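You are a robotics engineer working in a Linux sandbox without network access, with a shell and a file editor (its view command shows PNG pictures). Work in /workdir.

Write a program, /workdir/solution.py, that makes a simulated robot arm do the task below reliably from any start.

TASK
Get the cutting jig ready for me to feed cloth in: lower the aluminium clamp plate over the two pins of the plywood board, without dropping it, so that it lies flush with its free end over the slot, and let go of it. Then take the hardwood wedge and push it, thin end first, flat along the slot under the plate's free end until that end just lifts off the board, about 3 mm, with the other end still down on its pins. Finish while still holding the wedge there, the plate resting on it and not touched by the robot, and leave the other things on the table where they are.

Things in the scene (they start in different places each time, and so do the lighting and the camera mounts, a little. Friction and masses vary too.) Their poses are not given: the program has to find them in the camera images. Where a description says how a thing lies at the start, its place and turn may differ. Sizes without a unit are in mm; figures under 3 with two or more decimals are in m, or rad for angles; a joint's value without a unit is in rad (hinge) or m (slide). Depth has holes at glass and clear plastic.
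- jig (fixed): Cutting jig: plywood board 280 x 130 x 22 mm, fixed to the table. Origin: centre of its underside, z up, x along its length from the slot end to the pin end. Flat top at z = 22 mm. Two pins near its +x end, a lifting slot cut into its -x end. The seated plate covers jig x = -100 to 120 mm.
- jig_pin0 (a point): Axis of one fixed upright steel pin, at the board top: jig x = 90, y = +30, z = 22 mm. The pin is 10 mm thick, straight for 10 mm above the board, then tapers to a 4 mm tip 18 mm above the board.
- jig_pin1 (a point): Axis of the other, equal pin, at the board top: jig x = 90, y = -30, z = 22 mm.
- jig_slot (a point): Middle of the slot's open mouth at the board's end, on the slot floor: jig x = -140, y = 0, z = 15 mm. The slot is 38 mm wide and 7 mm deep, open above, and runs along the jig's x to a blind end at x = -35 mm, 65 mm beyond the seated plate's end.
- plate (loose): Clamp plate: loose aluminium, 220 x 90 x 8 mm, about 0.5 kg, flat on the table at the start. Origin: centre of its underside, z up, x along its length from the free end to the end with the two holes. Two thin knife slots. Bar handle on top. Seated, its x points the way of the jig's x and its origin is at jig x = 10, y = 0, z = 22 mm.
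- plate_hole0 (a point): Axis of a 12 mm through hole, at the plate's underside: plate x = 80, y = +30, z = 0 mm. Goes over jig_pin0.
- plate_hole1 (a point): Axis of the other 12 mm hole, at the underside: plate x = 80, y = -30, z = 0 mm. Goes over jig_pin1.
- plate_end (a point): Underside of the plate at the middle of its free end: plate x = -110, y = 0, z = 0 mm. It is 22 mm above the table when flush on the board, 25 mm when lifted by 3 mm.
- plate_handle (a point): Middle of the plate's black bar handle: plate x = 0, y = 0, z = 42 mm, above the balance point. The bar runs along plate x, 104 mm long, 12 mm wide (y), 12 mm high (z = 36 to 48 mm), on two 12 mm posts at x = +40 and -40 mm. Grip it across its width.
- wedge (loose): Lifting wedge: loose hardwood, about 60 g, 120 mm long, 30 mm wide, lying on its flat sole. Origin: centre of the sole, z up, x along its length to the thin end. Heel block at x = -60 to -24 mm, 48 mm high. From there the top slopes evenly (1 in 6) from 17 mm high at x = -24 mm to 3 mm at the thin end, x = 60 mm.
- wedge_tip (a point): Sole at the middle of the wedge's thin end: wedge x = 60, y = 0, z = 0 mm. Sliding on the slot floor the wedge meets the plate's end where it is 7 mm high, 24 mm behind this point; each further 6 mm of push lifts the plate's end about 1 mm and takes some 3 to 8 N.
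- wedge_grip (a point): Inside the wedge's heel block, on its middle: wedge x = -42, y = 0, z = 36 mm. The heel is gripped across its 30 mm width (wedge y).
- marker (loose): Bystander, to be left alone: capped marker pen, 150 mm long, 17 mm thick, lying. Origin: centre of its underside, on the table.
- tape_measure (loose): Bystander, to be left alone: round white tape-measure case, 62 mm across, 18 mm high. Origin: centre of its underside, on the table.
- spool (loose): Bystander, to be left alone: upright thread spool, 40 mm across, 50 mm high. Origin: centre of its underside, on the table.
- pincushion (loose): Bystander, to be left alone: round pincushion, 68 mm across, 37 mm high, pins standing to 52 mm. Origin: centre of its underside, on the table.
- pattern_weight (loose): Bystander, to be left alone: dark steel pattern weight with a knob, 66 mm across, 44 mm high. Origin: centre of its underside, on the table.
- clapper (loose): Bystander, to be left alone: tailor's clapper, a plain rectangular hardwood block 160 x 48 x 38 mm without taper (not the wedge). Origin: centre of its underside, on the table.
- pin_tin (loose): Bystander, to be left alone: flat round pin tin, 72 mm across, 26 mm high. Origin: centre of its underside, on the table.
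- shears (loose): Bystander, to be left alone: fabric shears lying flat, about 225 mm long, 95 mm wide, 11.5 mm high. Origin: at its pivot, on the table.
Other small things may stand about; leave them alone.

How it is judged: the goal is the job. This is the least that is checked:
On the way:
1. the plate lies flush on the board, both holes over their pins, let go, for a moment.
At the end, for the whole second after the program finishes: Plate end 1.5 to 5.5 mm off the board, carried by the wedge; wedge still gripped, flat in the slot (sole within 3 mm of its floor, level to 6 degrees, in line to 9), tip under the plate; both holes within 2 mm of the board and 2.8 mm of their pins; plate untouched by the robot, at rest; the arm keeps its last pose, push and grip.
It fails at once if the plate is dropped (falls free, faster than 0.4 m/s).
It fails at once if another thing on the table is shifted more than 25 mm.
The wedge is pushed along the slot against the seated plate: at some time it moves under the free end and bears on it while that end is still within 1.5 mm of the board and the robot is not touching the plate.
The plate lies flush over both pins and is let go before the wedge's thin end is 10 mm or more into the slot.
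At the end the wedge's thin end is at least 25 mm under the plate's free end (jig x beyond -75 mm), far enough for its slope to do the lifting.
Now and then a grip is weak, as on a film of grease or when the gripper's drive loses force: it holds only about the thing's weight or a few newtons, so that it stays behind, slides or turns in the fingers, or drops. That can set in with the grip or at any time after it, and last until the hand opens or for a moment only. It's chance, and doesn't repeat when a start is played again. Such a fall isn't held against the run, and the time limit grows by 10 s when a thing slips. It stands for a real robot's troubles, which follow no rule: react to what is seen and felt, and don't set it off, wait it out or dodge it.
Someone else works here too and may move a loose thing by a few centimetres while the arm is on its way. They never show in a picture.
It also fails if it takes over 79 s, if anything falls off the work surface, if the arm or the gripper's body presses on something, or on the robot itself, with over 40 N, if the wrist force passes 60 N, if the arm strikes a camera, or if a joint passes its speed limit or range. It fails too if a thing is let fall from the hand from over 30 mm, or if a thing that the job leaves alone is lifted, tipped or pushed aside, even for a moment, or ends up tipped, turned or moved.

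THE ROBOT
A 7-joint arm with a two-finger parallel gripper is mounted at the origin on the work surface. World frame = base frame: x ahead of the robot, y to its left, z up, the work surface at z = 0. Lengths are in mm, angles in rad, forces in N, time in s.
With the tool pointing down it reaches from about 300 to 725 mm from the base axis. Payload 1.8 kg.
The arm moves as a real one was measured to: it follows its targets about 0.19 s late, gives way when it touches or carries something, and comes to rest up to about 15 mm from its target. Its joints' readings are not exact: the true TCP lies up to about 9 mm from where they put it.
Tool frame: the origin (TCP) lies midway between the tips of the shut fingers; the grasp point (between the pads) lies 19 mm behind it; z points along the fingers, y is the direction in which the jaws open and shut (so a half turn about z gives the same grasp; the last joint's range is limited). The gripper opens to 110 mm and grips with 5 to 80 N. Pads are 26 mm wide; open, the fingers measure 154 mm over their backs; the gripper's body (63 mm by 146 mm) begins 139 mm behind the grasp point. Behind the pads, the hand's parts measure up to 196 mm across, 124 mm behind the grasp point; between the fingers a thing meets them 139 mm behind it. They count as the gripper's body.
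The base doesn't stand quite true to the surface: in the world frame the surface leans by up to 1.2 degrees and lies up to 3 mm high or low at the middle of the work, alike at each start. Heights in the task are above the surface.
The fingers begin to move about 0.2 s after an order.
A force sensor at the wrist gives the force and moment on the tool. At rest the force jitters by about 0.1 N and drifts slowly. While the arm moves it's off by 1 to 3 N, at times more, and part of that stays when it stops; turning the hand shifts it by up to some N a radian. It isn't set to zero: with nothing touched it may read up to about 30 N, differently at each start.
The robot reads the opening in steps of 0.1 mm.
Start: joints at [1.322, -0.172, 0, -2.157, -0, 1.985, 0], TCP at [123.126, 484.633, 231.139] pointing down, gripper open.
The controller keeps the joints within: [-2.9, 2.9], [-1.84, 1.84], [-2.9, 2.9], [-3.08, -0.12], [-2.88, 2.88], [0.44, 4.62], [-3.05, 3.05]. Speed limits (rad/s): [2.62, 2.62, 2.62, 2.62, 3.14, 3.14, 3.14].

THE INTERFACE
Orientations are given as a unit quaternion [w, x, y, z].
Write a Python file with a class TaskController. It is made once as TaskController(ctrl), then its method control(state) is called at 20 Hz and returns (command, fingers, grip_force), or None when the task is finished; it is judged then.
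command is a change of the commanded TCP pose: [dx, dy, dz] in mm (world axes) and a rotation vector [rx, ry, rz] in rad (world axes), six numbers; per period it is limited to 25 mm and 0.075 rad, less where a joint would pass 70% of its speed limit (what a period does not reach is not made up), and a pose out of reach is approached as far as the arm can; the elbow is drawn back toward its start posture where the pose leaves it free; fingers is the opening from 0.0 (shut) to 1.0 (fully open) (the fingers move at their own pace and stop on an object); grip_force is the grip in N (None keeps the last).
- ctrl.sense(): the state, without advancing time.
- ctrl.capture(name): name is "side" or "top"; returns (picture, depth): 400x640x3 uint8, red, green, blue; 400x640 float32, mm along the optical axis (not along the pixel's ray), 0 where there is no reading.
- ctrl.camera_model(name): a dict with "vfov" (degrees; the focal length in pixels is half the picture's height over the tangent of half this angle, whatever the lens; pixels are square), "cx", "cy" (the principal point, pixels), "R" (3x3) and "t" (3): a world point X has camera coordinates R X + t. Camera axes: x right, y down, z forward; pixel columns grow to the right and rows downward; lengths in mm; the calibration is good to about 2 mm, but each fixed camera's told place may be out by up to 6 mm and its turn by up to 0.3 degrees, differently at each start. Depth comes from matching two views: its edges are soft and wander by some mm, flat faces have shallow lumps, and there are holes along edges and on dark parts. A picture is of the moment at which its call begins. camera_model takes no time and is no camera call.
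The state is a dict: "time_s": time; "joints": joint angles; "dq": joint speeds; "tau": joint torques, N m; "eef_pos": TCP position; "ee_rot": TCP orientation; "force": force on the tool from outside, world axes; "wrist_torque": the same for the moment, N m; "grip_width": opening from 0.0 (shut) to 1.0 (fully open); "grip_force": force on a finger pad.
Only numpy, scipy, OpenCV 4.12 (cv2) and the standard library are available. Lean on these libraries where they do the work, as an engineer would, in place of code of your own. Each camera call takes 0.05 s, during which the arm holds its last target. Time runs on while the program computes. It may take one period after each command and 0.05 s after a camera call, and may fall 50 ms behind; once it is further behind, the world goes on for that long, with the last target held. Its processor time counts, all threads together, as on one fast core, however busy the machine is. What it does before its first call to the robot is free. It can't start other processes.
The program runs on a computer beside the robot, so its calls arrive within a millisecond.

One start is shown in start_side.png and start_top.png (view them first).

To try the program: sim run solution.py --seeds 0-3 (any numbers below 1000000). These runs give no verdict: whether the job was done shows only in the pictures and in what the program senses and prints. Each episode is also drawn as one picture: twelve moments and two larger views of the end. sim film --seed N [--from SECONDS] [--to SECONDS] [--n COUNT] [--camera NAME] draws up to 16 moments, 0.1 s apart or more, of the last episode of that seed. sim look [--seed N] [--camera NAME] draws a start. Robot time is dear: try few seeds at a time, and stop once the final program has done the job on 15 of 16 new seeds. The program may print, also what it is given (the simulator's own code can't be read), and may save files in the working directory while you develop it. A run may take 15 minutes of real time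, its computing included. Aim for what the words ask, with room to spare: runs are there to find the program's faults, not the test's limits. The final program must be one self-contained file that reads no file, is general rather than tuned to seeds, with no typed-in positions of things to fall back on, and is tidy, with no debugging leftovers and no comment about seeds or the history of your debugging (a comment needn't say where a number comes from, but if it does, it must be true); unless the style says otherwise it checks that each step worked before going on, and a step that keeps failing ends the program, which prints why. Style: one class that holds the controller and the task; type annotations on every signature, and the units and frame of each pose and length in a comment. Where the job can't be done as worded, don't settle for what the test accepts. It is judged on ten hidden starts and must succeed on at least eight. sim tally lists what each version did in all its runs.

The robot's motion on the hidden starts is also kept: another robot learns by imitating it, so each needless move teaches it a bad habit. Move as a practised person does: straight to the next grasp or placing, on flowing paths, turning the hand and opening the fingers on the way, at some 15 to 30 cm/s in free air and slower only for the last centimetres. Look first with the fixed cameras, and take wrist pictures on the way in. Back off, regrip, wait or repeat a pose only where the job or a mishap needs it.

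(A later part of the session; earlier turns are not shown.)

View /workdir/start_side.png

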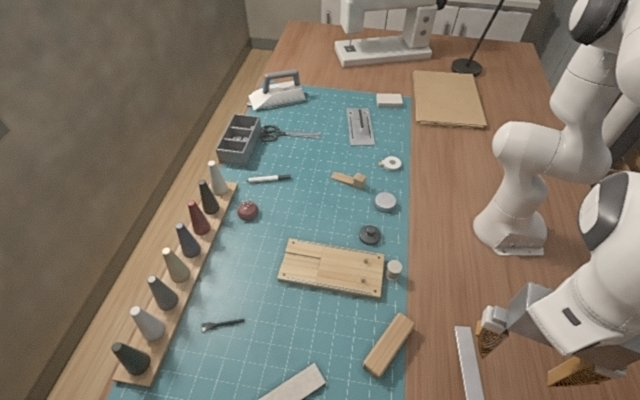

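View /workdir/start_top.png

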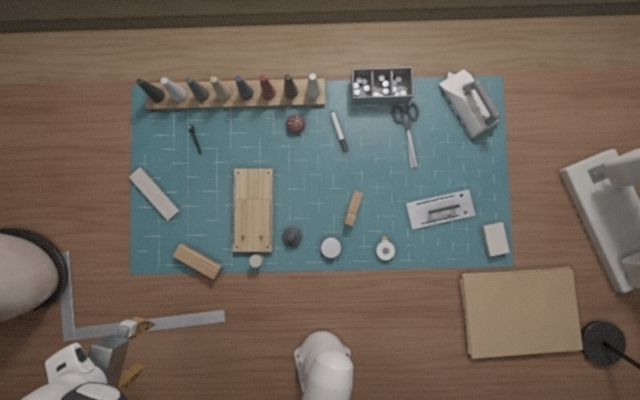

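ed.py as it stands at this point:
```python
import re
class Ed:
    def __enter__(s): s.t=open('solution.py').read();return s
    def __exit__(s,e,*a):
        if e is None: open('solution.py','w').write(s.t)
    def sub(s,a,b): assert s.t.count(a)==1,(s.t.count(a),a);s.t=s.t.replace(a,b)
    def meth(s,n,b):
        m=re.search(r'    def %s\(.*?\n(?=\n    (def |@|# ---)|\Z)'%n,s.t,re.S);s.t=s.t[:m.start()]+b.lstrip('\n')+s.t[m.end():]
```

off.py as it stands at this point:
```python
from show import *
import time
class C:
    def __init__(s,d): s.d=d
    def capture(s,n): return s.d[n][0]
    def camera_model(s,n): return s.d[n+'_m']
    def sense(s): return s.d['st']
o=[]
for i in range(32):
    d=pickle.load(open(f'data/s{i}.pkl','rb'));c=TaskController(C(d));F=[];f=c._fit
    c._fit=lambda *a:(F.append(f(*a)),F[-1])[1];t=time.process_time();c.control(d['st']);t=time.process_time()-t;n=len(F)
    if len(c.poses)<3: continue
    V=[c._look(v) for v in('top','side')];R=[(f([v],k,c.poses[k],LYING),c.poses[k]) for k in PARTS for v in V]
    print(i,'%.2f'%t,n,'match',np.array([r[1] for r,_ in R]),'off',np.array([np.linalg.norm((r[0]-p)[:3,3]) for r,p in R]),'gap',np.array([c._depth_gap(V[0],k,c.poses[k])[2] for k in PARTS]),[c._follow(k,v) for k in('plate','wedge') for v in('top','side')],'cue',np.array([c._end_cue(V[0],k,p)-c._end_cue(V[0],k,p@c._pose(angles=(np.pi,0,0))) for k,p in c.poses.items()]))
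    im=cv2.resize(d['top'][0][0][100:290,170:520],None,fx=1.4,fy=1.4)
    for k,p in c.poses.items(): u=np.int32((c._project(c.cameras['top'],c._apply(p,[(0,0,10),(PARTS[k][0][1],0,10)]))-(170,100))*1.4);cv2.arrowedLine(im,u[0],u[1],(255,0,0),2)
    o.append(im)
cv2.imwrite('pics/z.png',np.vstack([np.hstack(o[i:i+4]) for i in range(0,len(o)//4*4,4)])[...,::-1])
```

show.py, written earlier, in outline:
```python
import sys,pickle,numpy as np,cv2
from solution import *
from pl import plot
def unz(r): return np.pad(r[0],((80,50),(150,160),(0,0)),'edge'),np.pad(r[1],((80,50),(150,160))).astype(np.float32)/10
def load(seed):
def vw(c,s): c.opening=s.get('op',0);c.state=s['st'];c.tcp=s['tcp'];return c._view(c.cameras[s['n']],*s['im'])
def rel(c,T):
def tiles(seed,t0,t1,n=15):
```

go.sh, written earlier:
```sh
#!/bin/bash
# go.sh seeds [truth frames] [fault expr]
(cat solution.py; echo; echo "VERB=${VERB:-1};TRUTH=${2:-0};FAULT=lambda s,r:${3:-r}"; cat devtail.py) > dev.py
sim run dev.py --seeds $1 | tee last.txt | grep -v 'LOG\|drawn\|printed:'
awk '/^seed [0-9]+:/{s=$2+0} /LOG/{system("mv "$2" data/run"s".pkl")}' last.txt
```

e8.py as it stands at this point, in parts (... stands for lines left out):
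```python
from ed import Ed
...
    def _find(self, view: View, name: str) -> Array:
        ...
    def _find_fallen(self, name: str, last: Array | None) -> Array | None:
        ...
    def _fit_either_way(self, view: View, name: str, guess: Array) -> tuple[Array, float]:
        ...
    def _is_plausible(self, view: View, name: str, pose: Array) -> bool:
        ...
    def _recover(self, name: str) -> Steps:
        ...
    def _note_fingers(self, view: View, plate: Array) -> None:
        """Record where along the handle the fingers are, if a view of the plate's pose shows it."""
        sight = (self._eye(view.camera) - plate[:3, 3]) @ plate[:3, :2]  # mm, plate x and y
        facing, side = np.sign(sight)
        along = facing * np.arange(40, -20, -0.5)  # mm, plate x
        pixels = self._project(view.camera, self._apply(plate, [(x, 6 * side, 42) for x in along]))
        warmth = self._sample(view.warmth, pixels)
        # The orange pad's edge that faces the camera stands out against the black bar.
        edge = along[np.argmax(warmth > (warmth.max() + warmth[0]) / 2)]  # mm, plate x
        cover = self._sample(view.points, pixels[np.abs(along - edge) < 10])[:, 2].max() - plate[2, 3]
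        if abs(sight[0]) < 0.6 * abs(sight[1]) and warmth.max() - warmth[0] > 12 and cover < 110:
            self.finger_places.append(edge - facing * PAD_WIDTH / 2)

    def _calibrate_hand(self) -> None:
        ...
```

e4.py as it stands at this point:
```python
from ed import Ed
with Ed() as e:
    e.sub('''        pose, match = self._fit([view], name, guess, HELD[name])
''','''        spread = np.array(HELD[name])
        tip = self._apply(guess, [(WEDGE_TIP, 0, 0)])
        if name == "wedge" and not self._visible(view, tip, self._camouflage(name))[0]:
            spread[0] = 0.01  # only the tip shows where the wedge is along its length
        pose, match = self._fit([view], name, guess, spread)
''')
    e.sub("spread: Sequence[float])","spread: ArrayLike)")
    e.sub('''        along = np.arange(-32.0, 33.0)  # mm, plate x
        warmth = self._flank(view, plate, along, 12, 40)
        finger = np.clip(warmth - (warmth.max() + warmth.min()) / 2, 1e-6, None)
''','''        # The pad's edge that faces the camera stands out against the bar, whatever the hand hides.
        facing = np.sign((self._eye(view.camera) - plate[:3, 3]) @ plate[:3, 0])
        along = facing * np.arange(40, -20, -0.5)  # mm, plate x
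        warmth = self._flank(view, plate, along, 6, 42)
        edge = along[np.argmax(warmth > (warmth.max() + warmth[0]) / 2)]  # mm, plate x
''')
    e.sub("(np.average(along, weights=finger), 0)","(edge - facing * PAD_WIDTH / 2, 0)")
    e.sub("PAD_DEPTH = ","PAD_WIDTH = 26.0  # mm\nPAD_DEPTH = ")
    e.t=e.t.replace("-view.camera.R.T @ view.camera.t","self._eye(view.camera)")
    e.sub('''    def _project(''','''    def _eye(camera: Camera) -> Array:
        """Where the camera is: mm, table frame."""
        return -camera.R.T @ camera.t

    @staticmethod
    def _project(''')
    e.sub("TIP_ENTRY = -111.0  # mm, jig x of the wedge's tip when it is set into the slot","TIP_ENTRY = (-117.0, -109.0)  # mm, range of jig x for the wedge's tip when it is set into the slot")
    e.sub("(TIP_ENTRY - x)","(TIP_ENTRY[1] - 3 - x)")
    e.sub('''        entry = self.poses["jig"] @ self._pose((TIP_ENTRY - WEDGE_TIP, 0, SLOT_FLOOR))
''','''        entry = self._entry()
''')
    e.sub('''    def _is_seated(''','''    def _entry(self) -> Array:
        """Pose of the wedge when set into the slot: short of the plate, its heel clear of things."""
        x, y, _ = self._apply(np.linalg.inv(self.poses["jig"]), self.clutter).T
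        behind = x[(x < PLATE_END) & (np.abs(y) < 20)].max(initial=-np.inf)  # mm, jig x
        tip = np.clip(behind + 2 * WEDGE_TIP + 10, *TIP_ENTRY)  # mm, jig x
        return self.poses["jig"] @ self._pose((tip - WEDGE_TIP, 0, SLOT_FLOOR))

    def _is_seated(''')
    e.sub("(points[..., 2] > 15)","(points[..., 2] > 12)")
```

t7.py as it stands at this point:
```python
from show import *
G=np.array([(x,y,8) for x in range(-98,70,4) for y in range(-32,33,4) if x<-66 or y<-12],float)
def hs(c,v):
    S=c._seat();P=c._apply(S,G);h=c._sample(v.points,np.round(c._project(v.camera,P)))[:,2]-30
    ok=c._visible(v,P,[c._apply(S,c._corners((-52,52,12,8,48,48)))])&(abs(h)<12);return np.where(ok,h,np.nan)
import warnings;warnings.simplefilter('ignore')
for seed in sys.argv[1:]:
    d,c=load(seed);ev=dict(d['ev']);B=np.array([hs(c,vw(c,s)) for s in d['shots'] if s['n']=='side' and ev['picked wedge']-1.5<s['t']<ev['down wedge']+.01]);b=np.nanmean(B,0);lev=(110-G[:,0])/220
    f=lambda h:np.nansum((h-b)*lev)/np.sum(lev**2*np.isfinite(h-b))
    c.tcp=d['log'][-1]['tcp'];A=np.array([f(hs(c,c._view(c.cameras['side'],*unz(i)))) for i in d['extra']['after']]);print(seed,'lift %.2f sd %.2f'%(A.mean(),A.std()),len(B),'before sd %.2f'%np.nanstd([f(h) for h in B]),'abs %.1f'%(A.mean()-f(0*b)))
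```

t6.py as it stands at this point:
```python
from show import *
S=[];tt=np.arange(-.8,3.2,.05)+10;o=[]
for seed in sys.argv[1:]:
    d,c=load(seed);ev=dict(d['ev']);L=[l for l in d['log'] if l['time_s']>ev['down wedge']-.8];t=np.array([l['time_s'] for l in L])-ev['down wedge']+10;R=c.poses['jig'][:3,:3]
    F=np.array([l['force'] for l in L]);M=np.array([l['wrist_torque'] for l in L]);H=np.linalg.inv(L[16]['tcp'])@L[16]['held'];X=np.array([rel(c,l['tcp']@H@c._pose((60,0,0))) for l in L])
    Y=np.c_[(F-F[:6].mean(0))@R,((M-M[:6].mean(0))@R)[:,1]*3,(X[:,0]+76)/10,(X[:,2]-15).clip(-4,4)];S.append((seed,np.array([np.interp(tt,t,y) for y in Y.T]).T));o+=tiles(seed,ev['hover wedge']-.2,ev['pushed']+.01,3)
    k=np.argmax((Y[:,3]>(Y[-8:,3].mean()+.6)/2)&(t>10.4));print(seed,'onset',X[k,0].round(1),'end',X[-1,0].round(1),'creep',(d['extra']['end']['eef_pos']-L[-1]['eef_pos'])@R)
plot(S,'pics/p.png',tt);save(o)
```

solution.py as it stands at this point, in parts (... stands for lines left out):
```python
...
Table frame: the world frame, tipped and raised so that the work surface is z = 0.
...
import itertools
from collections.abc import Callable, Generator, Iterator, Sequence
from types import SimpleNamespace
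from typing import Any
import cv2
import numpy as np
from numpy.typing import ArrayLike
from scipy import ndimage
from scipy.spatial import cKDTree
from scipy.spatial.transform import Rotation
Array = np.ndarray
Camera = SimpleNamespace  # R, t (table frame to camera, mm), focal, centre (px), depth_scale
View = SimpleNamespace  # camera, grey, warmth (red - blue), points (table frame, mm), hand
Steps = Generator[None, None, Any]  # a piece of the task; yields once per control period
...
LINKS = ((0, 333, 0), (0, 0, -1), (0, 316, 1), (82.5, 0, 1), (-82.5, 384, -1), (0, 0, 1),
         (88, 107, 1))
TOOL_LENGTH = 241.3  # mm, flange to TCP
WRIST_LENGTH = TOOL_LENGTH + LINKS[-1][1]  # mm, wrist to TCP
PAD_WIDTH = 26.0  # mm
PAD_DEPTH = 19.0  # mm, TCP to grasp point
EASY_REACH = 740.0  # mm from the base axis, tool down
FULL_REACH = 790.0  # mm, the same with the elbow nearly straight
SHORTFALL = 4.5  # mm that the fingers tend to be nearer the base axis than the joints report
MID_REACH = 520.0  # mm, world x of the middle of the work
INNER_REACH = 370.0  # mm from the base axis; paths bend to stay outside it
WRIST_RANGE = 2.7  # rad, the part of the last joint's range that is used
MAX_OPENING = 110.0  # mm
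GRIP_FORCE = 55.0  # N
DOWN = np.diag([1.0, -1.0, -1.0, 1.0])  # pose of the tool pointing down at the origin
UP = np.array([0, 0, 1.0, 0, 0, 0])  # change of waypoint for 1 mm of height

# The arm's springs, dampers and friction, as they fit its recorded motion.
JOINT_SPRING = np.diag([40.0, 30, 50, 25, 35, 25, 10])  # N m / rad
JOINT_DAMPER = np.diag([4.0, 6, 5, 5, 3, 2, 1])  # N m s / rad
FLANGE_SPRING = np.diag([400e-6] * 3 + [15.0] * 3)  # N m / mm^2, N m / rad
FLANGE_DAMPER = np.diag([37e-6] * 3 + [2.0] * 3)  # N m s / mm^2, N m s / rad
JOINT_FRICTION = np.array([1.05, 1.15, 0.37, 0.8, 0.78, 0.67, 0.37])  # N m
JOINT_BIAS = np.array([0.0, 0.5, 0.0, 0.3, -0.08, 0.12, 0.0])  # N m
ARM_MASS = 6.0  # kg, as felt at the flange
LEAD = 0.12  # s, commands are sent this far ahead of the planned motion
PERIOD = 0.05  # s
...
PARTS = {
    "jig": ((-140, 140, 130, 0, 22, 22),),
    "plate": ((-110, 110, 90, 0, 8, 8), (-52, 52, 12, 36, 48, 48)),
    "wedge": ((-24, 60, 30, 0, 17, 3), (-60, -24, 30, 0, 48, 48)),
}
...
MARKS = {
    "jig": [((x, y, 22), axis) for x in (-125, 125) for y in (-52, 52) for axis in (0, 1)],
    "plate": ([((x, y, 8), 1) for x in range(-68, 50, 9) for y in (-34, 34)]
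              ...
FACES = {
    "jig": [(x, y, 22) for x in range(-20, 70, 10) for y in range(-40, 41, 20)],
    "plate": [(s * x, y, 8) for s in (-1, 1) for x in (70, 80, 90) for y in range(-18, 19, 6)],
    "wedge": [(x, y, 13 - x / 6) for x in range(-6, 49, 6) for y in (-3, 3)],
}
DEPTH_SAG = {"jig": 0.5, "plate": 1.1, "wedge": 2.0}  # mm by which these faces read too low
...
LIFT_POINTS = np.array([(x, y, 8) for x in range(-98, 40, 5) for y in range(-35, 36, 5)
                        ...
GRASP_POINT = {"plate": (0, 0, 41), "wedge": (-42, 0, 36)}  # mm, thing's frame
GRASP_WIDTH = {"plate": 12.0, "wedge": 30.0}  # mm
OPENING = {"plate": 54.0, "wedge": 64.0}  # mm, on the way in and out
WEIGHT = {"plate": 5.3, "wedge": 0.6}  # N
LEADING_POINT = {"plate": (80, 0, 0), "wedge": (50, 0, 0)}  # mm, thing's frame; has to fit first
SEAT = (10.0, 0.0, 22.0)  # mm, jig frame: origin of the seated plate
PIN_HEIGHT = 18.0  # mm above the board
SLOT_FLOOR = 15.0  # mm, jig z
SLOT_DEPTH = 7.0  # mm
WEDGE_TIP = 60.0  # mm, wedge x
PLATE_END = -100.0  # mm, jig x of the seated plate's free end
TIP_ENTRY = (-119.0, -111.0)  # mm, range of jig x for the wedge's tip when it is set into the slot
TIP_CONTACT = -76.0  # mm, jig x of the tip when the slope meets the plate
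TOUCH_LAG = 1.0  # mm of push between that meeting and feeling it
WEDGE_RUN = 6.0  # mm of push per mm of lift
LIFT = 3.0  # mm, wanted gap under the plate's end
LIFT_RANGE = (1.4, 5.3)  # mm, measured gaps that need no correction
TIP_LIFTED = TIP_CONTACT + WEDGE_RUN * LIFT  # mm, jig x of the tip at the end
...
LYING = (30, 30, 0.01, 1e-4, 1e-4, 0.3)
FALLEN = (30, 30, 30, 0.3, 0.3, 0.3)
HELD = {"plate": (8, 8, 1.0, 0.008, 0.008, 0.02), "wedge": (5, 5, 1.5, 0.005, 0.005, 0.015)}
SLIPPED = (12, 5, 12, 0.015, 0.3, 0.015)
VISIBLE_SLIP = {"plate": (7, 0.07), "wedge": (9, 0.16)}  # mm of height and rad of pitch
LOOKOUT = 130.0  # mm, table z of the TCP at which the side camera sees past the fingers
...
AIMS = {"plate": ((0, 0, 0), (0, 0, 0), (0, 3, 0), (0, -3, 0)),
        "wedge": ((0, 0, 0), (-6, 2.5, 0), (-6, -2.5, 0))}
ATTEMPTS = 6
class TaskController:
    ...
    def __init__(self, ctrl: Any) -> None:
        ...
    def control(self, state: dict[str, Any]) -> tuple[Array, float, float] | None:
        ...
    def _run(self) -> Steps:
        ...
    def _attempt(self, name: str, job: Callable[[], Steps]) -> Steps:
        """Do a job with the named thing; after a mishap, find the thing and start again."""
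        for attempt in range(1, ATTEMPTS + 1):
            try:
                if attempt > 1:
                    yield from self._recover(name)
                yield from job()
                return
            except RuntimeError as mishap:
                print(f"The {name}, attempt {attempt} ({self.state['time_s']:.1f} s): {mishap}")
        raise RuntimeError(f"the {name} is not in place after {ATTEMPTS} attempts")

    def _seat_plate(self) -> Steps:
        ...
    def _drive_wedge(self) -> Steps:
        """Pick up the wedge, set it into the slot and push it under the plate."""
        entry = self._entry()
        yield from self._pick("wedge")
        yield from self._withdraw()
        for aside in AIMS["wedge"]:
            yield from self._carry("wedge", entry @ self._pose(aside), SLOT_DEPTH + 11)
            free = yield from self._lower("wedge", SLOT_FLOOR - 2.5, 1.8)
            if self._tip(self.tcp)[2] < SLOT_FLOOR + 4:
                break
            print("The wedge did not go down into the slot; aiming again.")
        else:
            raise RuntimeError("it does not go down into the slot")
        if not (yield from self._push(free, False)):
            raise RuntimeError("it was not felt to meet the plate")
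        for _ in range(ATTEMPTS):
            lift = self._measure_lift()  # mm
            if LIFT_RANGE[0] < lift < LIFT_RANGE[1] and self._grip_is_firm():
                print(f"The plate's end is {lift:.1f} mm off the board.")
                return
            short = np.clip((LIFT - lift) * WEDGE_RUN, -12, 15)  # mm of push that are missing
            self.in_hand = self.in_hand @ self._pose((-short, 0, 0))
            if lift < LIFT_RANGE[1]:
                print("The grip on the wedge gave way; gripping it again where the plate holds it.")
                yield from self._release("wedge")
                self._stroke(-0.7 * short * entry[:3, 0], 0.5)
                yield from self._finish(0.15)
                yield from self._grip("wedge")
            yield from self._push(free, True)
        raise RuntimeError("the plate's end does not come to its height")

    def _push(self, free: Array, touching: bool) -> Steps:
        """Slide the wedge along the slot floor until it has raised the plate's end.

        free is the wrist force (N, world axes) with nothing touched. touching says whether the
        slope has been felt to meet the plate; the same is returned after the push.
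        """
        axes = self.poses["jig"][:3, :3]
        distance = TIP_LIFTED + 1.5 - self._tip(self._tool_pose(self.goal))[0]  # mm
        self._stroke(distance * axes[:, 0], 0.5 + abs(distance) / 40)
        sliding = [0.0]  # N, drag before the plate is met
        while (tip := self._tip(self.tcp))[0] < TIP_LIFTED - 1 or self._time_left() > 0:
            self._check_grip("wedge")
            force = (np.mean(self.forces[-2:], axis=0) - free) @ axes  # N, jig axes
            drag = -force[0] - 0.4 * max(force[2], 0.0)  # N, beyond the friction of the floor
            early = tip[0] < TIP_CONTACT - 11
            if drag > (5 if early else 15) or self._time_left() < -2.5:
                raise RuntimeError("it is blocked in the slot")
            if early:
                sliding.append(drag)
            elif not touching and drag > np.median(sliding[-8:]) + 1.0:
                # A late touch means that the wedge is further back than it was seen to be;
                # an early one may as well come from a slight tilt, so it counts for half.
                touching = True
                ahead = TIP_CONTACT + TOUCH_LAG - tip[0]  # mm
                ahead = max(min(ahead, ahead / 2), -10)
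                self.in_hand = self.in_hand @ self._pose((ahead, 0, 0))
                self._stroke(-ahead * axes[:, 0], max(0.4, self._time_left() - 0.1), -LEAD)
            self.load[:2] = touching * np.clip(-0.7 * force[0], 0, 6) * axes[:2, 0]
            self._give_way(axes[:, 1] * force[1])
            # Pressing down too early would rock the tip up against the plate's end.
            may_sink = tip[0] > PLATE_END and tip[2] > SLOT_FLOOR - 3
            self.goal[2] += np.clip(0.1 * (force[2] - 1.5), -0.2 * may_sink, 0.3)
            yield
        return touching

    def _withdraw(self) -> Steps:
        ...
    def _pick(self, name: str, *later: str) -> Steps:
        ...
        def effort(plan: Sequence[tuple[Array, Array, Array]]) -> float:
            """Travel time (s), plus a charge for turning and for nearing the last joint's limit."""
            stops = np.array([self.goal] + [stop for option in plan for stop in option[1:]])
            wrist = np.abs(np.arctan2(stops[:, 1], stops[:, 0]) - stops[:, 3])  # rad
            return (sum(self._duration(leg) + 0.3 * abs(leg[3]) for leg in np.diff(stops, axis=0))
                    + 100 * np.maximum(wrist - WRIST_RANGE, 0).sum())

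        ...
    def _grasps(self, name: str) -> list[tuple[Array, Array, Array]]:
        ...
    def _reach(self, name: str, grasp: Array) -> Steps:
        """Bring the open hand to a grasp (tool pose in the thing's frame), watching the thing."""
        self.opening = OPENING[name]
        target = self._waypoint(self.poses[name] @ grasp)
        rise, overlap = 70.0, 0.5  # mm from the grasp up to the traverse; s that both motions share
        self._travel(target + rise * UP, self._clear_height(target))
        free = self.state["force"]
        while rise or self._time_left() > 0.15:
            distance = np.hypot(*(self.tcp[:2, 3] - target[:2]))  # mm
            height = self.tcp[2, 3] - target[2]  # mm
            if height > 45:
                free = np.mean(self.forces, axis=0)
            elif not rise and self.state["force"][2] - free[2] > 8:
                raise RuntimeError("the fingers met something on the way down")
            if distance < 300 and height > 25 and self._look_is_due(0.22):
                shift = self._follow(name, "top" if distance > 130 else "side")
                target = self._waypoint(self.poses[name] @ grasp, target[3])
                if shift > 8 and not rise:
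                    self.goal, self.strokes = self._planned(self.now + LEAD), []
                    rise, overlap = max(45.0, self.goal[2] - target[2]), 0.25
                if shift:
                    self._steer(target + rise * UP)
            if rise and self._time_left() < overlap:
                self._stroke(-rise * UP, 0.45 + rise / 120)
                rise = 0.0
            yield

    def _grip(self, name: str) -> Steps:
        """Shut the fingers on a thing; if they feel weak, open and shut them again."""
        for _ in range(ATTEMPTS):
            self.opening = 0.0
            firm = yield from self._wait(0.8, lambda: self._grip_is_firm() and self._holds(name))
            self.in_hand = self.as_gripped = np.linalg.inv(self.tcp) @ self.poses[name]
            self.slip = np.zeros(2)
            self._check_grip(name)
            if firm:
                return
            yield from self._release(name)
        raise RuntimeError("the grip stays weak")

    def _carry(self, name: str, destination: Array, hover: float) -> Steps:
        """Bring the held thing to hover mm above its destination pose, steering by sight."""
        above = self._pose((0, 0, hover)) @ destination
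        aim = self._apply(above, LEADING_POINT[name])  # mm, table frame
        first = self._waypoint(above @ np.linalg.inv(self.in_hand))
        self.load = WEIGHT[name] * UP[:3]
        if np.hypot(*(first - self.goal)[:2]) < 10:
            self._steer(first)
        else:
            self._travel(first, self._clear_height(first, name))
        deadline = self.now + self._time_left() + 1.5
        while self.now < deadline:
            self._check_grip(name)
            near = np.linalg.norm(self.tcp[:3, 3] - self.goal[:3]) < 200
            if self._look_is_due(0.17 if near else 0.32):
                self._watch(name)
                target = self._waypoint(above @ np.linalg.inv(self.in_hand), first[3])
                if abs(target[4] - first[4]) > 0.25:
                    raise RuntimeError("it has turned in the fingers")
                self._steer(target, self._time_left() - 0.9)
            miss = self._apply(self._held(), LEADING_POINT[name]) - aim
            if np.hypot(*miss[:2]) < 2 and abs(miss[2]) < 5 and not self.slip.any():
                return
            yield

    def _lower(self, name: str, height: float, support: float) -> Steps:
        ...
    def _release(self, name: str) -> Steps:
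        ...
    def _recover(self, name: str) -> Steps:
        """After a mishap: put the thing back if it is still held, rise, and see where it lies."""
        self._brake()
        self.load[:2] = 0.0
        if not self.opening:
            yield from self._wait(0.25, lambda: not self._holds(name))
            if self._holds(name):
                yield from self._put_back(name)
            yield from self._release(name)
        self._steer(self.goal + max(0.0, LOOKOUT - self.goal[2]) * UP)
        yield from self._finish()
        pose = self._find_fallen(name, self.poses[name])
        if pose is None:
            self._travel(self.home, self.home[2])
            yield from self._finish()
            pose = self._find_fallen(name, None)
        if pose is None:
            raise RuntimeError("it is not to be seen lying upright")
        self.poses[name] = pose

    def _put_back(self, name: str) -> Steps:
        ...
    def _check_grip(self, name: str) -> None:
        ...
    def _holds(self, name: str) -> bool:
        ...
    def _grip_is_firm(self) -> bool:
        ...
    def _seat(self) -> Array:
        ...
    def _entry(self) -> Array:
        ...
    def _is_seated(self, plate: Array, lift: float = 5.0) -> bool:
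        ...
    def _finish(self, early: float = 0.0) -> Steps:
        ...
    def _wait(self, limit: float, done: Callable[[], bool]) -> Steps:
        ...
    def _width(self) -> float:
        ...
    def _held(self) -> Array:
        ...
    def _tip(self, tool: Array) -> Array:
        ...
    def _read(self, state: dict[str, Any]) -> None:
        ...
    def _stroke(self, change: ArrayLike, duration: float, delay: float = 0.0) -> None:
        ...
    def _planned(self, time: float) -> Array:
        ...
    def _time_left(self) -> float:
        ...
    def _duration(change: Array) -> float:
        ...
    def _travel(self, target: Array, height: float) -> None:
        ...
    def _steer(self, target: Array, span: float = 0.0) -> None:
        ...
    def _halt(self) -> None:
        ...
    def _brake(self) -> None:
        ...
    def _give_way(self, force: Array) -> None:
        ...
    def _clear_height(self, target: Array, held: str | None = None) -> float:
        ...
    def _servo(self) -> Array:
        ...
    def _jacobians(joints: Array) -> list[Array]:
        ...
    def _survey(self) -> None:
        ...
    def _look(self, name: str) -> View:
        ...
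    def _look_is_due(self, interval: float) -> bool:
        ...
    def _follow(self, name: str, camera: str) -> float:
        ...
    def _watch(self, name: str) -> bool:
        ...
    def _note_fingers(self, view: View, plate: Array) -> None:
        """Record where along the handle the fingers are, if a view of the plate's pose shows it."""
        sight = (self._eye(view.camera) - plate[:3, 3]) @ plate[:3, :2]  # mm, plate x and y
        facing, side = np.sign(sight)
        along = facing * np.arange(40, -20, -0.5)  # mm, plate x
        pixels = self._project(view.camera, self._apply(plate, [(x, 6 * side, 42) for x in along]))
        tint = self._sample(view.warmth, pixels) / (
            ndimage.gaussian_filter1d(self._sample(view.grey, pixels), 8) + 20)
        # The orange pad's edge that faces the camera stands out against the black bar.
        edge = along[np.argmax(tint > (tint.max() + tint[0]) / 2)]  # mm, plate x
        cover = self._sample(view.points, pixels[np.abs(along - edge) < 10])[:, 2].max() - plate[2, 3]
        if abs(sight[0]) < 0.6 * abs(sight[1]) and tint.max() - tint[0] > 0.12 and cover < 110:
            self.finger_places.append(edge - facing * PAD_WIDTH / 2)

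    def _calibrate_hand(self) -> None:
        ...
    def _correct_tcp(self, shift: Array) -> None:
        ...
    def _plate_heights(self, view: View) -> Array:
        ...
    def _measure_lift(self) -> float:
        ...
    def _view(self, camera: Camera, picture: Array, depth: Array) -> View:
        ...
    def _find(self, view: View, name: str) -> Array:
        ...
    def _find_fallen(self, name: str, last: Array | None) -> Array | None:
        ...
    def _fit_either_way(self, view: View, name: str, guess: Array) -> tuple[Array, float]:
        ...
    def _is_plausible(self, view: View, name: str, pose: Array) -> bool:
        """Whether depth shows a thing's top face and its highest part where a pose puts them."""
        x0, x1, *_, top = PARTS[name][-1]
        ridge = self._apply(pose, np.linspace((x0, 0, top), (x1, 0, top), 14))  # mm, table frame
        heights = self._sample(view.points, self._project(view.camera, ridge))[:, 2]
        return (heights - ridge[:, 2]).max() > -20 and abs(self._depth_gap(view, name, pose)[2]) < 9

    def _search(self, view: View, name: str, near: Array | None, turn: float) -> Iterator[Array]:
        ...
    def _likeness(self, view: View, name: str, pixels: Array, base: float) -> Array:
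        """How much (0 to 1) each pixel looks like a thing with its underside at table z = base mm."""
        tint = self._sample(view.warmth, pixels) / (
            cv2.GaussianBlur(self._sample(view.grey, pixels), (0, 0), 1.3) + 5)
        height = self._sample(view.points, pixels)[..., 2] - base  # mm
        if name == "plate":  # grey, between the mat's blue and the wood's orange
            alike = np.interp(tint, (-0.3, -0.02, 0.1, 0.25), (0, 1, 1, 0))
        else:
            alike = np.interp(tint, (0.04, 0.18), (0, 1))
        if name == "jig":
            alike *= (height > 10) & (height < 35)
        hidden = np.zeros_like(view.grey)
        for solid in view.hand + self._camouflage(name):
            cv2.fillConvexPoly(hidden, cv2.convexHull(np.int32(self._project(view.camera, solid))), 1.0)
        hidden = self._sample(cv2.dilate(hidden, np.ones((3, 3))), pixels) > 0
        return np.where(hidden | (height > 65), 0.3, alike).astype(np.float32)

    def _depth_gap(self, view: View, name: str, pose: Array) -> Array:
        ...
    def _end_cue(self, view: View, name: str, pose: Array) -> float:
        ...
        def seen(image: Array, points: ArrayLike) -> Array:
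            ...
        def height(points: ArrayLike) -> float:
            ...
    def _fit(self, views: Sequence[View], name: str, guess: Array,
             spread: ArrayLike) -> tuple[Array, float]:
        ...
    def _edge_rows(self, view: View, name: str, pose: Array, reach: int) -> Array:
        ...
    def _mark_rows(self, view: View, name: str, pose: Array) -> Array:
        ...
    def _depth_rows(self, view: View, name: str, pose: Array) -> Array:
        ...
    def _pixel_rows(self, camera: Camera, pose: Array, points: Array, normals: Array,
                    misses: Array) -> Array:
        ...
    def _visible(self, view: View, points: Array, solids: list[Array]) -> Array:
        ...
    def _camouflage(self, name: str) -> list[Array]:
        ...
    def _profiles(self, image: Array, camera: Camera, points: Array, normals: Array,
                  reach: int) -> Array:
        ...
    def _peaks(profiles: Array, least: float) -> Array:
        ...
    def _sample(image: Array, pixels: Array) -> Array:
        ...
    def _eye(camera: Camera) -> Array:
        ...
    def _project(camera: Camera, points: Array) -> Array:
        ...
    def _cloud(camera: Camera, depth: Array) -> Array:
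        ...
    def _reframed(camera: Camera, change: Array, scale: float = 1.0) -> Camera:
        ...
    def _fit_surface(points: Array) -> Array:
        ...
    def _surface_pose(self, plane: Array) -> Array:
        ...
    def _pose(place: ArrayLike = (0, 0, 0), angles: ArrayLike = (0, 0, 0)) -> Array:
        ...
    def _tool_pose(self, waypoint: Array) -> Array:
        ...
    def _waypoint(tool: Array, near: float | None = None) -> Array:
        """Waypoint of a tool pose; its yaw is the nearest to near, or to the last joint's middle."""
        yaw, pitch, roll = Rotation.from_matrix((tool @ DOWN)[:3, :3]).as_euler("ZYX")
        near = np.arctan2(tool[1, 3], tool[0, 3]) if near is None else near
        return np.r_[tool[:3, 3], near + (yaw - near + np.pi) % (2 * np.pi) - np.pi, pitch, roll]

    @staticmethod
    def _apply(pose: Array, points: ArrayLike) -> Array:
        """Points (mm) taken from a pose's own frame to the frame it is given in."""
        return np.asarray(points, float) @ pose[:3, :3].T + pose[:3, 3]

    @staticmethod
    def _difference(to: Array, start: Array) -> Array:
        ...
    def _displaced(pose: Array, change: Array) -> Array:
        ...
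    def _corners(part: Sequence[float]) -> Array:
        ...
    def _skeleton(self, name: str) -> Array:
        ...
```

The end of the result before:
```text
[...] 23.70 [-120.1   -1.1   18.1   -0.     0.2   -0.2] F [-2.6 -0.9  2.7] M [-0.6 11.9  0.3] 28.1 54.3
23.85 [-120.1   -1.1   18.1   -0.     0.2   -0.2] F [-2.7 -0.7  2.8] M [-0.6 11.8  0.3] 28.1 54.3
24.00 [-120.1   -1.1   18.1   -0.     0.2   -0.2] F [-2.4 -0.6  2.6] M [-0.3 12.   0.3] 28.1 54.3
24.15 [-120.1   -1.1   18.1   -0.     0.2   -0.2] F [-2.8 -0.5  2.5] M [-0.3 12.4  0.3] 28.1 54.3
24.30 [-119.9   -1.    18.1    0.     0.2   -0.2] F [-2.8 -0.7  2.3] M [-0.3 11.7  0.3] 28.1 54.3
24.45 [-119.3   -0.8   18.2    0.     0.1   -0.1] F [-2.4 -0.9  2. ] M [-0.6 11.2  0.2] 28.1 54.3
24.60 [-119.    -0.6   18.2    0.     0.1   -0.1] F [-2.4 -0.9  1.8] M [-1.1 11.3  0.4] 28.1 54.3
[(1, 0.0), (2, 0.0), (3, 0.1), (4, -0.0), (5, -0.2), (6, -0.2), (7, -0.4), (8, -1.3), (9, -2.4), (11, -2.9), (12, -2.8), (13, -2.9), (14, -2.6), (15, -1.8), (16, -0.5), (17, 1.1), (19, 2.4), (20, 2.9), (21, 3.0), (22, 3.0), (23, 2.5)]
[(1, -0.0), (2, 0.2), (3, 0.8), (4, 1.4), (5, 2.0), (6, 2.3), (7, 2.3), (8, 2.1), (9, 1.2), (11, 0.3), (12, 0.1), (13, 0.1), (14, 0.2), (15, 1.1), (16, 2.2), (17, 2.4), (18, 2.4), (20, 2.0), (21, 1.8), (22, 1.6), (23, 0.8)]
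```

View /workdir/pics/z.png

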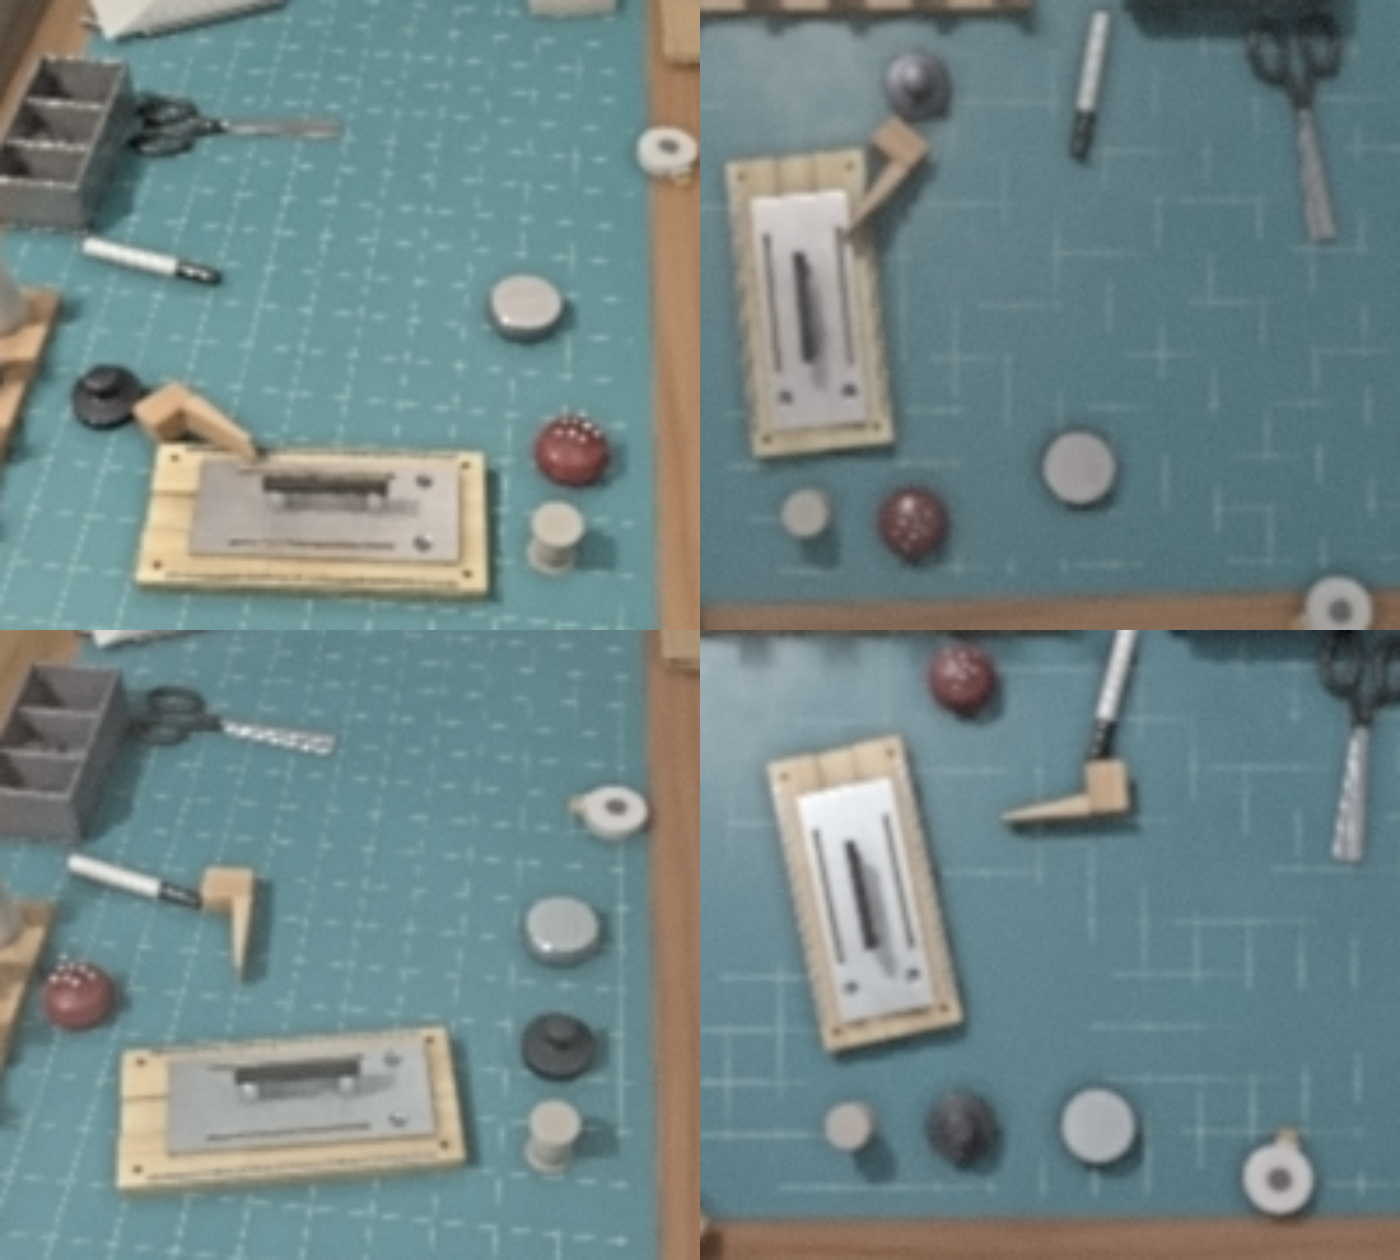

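```bash
cd /workdir; cat > e9.py <<'E'
from ed import Ed
with Ed() as e:
    e.sub('''        tint = self._sample(view.warmth, pixels) / (
            ndimage.gaussian_filter1d(self._sample(view.grey, pixels), 8) + 20)
''','''        warmth = self._sample(view.warmth, pixels)
''')
    e.sub("tint > (tint.max() + tint[0]) / 2","warmth > (warmth.max() + warmth[0]) / 2");e.sub("tint.max() - tint[0] > 0.12","warmth.max() - warmth[0] > 12")
    e.sub("WRIST_RANGE = 2.7 ","WRIST_RANGE = 2.95 ")
    e.sub("+ 100 * np.maximum(wrist - WRIST_RANGE, 0).sum())","+ np.maximum(wrist[1:] - WRIST_RANGE, 0) @ np.tile((40, 400), len(plan)))")
    e.sub("        target = self._waypoint(self.poses[name] @ grasp)\n","        target = self._within_range(self._waypoint(self.poses[name] @ grasp))\n")
    e.sub("target = self._waypoint(self.poses[name] @ grasp, target[3])","target = self._within_range(self._waypoint(self.poses[name] @ grasp, target[3]))")
    e.sub('''    def _apply(''','''    def _within_range(waypoint: Array) -> Array:
        """The waypoint with its yaw cut to what the last joint allows."""
        middle = np.arctan2(waypoint[1], waypoint[0])
        yaw = np.clip(waypoint[3], middle - WRIST_RANGE, middle + WRIST_RANGE)
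        return np.r_[waypoint[:3], yaw, waypoint[4:]]

    @staticmethod
    def _apply(''')
    e.sub("self.in_hand = self.as_gripped = np.linalg.inv(self.tcp) @ self.poses[name]","self.in_hand = self.as_gripped = self._squared(name)")
    e.sub('''    def _carry(''','''    def _squared(self, name: str) -> Array:
        """Thing's frame to tool frame, once the flat pads have centred and squared it."""
        pose = np.linalg.inv(self.tcp) @ self.poses[name] @ self._pose(GRASP_POINT[name])
        twist = np.cross(pose[:3, 1], (0, np.sign(pose[1, 1]), 0))  # rad, tool axes
        pose = self._displaced(pose, np.r_[0, -pose[1, 3], 0, twist])
        return pose @ self._pose(np.negative(GRASP_POINT[name]))

    def _carry(''')
    e.sub('''        if not (yield from self._push(free, False)):
            raise RuntimeError("it was not felt to meet the plate")
''','''        touching = yield from self._push(free, False)
''')
    e.sub('''            short = np.clip(''','''            if not touching and lift < LIFT_RANGE[0]:
                raise RuntimeError("it does not bear on the plate")
            short = np.clip(''')
    e.sub('''            early = tip[0] < TIP_CONTACT - 11
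            if drag > (5 if early else 15) or''','''            if drag > (6 if tip[0] < PLATE_END + 10 else 15) or''')
    e.sub('''            if early:
                sliding.append(drag)
            elif not touching and drag > np.median(sliding[-8:]) + 1.0:''','''            sliding.append(drag)
            if not touching and tip[0] > PLATE_END + 5 and drag > np.median(sliding[-14:]) + 1.0:''')
    e.sub("# N, drag before the plate is met","# N, the drag so far")
    e.sub("so it counts for half.","so it counts for less.")
    e.sub("ahead = max(min(ahead, ahead / 2), -10)","ahead = np.interp(ahead, (-10, 0, 12, 20), (-10, 0, 6, 13))")
    e.sub("< TIP_LIFTED - 1 or","< TIP_LIFTED - 2.5 or")
    e.sub("        return (heights - ridge[:, 2]).max() > -20 and abs(self._depth_gap(view, name, pose)[2]) < 9\n","""        return ((heights - ridge[:, 2]).max() > -20 and abs(self._depth_gap(view, name, pose)[2]) < 9
                and self._apply(pose, self._skeleton(name))[:, 2].min() > -9)
""")
    e.sub('''        """Do a job with the named thing; after a mishap, find the thing and start again."""
        for attempt in range(1, ATTEMPTS + 1):
            try:
                if attempt > 1:
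                    yield from self._recover(name)
''','''        """Do a job with the named thing; after a mishap, find the thing and start again."""
        for attempt in range(1, ATTEMPTS + 1):
            if attempt > 1:
                yield from self._recover(name)
            try:
''')
    e.sub('''            if self._holds(name):
                yield from self._put_back(name)
''','''            if self._holds(name):
                try:
                    yield from self._put_back(name)
                except RuntimeError as mishap:
                    print(f"Putting the {name} back: {mishap}")
                    self._brake()
''')
    e.sub('raise RuntimeError("it is not to be seen lying upright")','raise RuntimeError(f"the {name} is not to be seen lying upright")')
    e.sub("            pose = self._find_fallen(name, None)\n","            pose = self._find_fallen(name, self.poses[name])\n        if pose is None:\n            pose = self._find_fallen(name, None)\n")
E
python3 e9.py; python3 off.py | wc -l; cat > chk.py <<'E'
from show import *
import warnings;warnings.simplefilter('ignore');o=[]
for seed in sys.argv[1:]:
    d,c=load(seed);ev=dict(d['ev'])
    if 'pushed' not in ev: print(seed,'NOT FINISHED');continue
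    c.flush_heights=[c._plate_heights(vw(c,s)) for s in d['shots'] if s['n']=='side' and ev['picked wedge']-1.5<s['t']<ev['down wedge']+.01];b=np.ma.stack(c.flush_heights).mean(0);sh=(110-LIFT_POINTS[:,0])/220
    c.tcp=d['log'][-1]['tcp'];V=[c._view(c.cameras['side'],*unz(i)) for i in d['extra']['after']];lift=np.mean([np.ma.average((c._plate_heights(v)-b)/sh,weights=sh**2) for v in V]);T=c._fit(V[-1:],'plate',c._seat(),SLIPPED)[0]
    v0=vw(c,d['shots'][1]);g1=np.mean([v.grey for v in V],0);P=v0.points;m=(cv2.blur(P[...,2],(3,3))>5)&(P[...,2]<70)&(P[...,0]>230)&(P[...,0]<830)&(v0.points[...,1]>-520);m[:85]=0;m[345:]=0;m[:,475:]=0;m[:,:155]=0
    for n,_,_,_,(X,_) in d['shots'][1]['fits'][-3:]: m&=~(abs(c._apply(np.linalg.inv(X),P)[...,:2])<abs(c._skeleton(n)[:,:2]).max(0)+25).all(-1)
    m&=cv2.dilate(V[0].points[...,2],np.ones((13,13)))<90;lab,k=ndimage.label(ndimage.binary_opening(m));mv=[];hp=lambda g:np.float32(np.log(g+5)-cv2.GaussianBlur(np.log(g+5),(0,0),3));A,B=hp(v0.grey),hp(g1)
    for i in range(1,k+1):
        if (lab==i).sum()<45 or A[lab==i].std()<.07: continue
        y,x=np.nonzero(ndimage.binary_dilation(lab==i));D=np.mgrid[-4:4.1:.25,-4:4.1:.25].reshape(2,-1).T;S=c._sample(B,np.c_[x,y][None]+D[:,None]);s=[np.corrcoef(r,A[y,x])[0,1] for r in S];mv.append((np.hypot(*D[np.argmax(s)]),max(s)))
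    print(seed,'t %.1f lift %.1f'%(ev['pushed'],lift),'holes',rel(c,T@c._pose((80,0,0)))[:4],'grip %.0f'%d['extra']['end']['grip_force'],'bystanders',len(mv),'max px',np.array(max(mv)),'q7 %.2f'%max(abs(l['joints'][6]) for l in d['log']))
    u=c._project(V[0].camera,c._apply(c.poses['jig'],(-40,0,22))).round()-62;o.append(cv2.warpAffine(unz(d['extra']['after'][-1])[0],np.array([[2.9,0,-2.9*u[0]],[0,2.9,-2.9*u[1]]]),(360,360),flags=cv2.INTER_CUBIC));cv2.putText(o[-1],seed,(5,20),0,.6,(255,255,0))
save(o)
E
rm data/run*; VERB=0 ./go.sh 25-31;VERB=0 ./go.sh 9,12,15,20,21; python3 chk.py $(seq 25 31) 9 12 15 20 21
```

```text
32
seed 25: ran (22.64 s, 0.59 s of it while the program computed)
  peaks (forces smoothed over 0.04 s; joint_speed as a share of its limit): {'wrist_N': 9.22, 'joint_speed': 0.51}
    The plate's end is 3.3 mm off the board.
    Done: the plate is on its pins and its free end rests on the wedge.
      cal [-5.  -1.1 -0.1]
seed 26: ran (22.63 s, 0.68 s of it while the program computed)
  peaks (forces smoothed over 0.04 s; joint_speed as a share of its limit): {'wrist_N': 9.56, 'joint_speed': 0.53}
    The plate's end is 3.5 mm off the board.
    Done: the plate is on its pins and its free end rests on the wedge.
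      cal [-4.4 -1.1 -0. ]
seed 27: ran (23.92 s, 0.62 s of it while the program computed)
  peaks (forces smoothed over 0.04 s; joint_speed as a share of its limit): {'wrist_N': 8.47, 'joint_speed': 0.66}; upsets: ['plate was moved 32 mm at 3.6 s']
      4.37 follow plate side 31.0
    The plate's end is 4.0 mm off the board.
    Done: the plate is on its pins and its free end rests on the wedge.
      cal [-2.  -3.3 -0. ]
seed 28: ran (22.37 s, 0.57 s of it while the program computed)
  peaks (forces smoothed over 0.04 s; joint_speed as a share of its limit): {'wrist_N': 10.68, 'joint_speed': 0.46}
    The plate's end is 2.6 mm off the board.
    Done: the plate is on its pins and its free end rests on the wedge.
      cal [-4.  2. -0.]
seed 29: ran (22.71 s, 0.56 s of it while the program computed)
  peaks (forces smoothed over 0.04 s; joint_speed as a share of its limit): {'wrist_N': 6.46, 'joint_speed': 0.63}
    The plate's end is 3.0 mm off the board.
    Done: the plate is on its pins and its free end rests on the wedge.
      cal [-4.8 -0.6 -0. ]
seed 30: ran (22.62 s, 0.57 s of it while the program computed)
  peaks (forces smoothed over 0.04 s; joint_speed as a share of its limit): {'wrist_N': 7.19, 'joint_speed': 0.49}
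      13.27 follow wedge side 5.1
    The plate's end is 3.3 mm off the board.
    Done: the plate is on its pins and its free end rests on the wedge.
      cal [-2.2 -2.2 -0. ]
seed 31: ran (21.5 s, 0.45 s of it while the program computed)
  peaks (forces smoothed over 0.04 s; joint_speed as a share of its limit): {'wrist_N': 7.86, 'joint_speed': 0.38}; upsets: ['plate was moved 18 mm at 3.2 s']
      3.25 follow plate top 18.2
    The plate's end is 2.8 mm off the board.
    Done: the plate is on its pins and its free end rests on the wedge.
      cal [-1.6 -3.8 -0. ]
7 run
seed 9: ran (21.89 s, 0.59 s of it while the program computed)
  peaks (forces smoothed over 0.04 s; joint_speed as a share of its limit): {'wrist_N': 8.8, 'joint_speed': 0.51}; upsets: ['plate was moved 22 mm at 4.1 s']
      4.49 follow plate side 22.2
    The plate's end is 2.6 mm off the board.
    Done: the plate is on its pins and its free end rests on the wedge.
      cal [1.4 3.7 0. ]
seed 12: ran (26.65 s, 0.65 s of it while the program computed)
  peaks (forces smoothed over 0.04 s; joint_speed as a share of its limit): {'wrist_N': 8.0, 'joint_speed': 0.55}
    The plate's end is 2.8 mm off the board.
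    Done: the plate is on its pins and its free end rests on the wedge.
      cal [0.7 0.1 0. ]
seed 15: ran (75.45 s, 0.85 s of it while the program computed)
  peaks (forces smoothed over 0.04 s; joint_speed as a share of its limit): {'wrist_N': 17.51, 'joint_speed': 0.52}
    The wedge did not go down into the slot; aiming again.
    The wedge did not go down into the slot; aiming again.
    The wedge did not go down into the slot; aiming again.
    The wedge, attempt 1 (24.9 s): it does not go down into the slot
      31.1 fallen wedge False [  31.9  236.5    0.  -118.7    0.     0. ]
    The wedge did not go down into the slot; aiming again.
    The wedge did not go down into the slot; aiming again.
    The wedge did not go down into the slot; aiming again.
    The wedge, attempt 2 (43.1 s): it does not go down into the slot
      49.3 fallen wedge False [  32.4  236.1    0.  -119.     0.     0. ]
    The wedge did not go down into the slot; aiming again.
    The wedge did not go down into the slot; aiming again.
    The wedge did not go down into the slot; aiming again.
    The wedge, attempt 3 (59.0 s): it does not go down into the slot
      65.3 fallen wedge False [  33.4  235.8    0.  -119.3    0.     0. ]
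    The plate's end is 3.8 mm off the board.
    Done: the plate is on its pins and its free end rests on the wedge.
      cal [-2.  1. -0.]
seed 20: ran (23.32 s, 0.57 s of it while the program computed)
  peaks (forces smoothed over 0.04 s; joint_speed as a share of its limit): {'wrist_N': 8.91, 'joint_speed': 0.29}; upsets: ['wedge was moved 26 mm at 3.3 s']
      13.07 follow wedge top 26.7
    The plate's end is 2.3 mm off the board.
    Done: the plate is on its pins and its free end rests on the wedge.
      cal [ 0.8 -7.4 -0. ]
seed 21: stopped at 79.00 s: out of time (79.0 s, 0.63 s of it while the program computed)
  peaks (forces smoothed over 0.04 s; joint_speed as a share of its limit): {'wrist_N': 8.93, 'joint_speed': 0.48}
    The wedge, attempt 1 (29.7 s): the plate has come off its pins
      38.3 fallen wedge False [ 79.7 305.3   0.  170.4  -0.   -0. ]
    The wedge, attempt 2 (48.2 s): the plate has come off its pins
      56.9 fallen wedge False [ 83.2 300.2   0.  168.7  -0.   -0. ]
    The wedge, attempt 3 (67.0 s): the plate has come off its pins
      75.8 fallen wedge False [ 86.  296.2   0.  164.7  -0.   -0. ]
5 run
25 t 20.7 lift 2.5 holes [90.2 -2.  21.7  0.2] grip 55 bystanders 6 max px [0. 1.] q7 2.74
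26 t 20.7 lift 3.2 holes [89.9 -1.3 22.5  0. ] grip 55 bystanders 1 max px [0. 1.] q7 1.27
27 t 21.9 lift 3.4 holes [90.8 -1.5 22.   0.1] grip 55 bystanders 7 max px [0.2 0.9] q7 2.97
28 t 20.5 lift 2.5 holes [90.  -1.7 20.6 -0.3] grip 55 bystanders 11 max px [0.2 1. ] q7 2.77
29 t 20.8 lift 3.6 holes [90.4 -0.9 23.   0. ] grip 55 bystanders 6 max px [0.2 0.9] q7 2.28
30 t 20.7 lift 2.8 holes [91.  -0.2 22.1  0.7] grip 55 bystanders 7 max px [0.4 1. ] q7 0.71
31 t 19.6 lift 2.6 holes [91.3 -0.7 22.2 -0. ] grip 55 bystanders 5 max px [0. 1.] q7 1.62
9 t 20.0 lift 2.9 holes [91.  -0.4 19.8  0.2] grip 55 bystanders 5 max px [0. 1.] q7 0.96
12 t 24.8 lift 3.3 holes [90.6  1.1 21.4  0.3] grip 55 bystanders 6 max px [0. 1.] q7 2.88
15 t 73.4 lift 3.5 holes [90.5 -2.1 21.1 -0. ] grip 55 bystanders 8 max px [3.4 0.9] q7 2.75
20 t 21.4 lift 2.3 holes [91.  -0.5 23.2  0.3] grip 55 bystanders 7 max px [0.4 0.9] q7 1.26
Traceback (most recent call last):
  File "/workdir/chk.py", line 4, in <module>
    d,c=load(seed);ev=dict(d['ev'])
        ~~~~^^^^^^
  File "/workdir/show.py", line 7, in load
    d=pickle.load(open(f'data/run{seed}.pkl','rb'))
                  ~~~~^^^^^^^^^^^^^^^^^^^^^^^^^^^^
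FileNotFoundError: [Errno 2] No such file or directory: 'data/run21.pkl'
```

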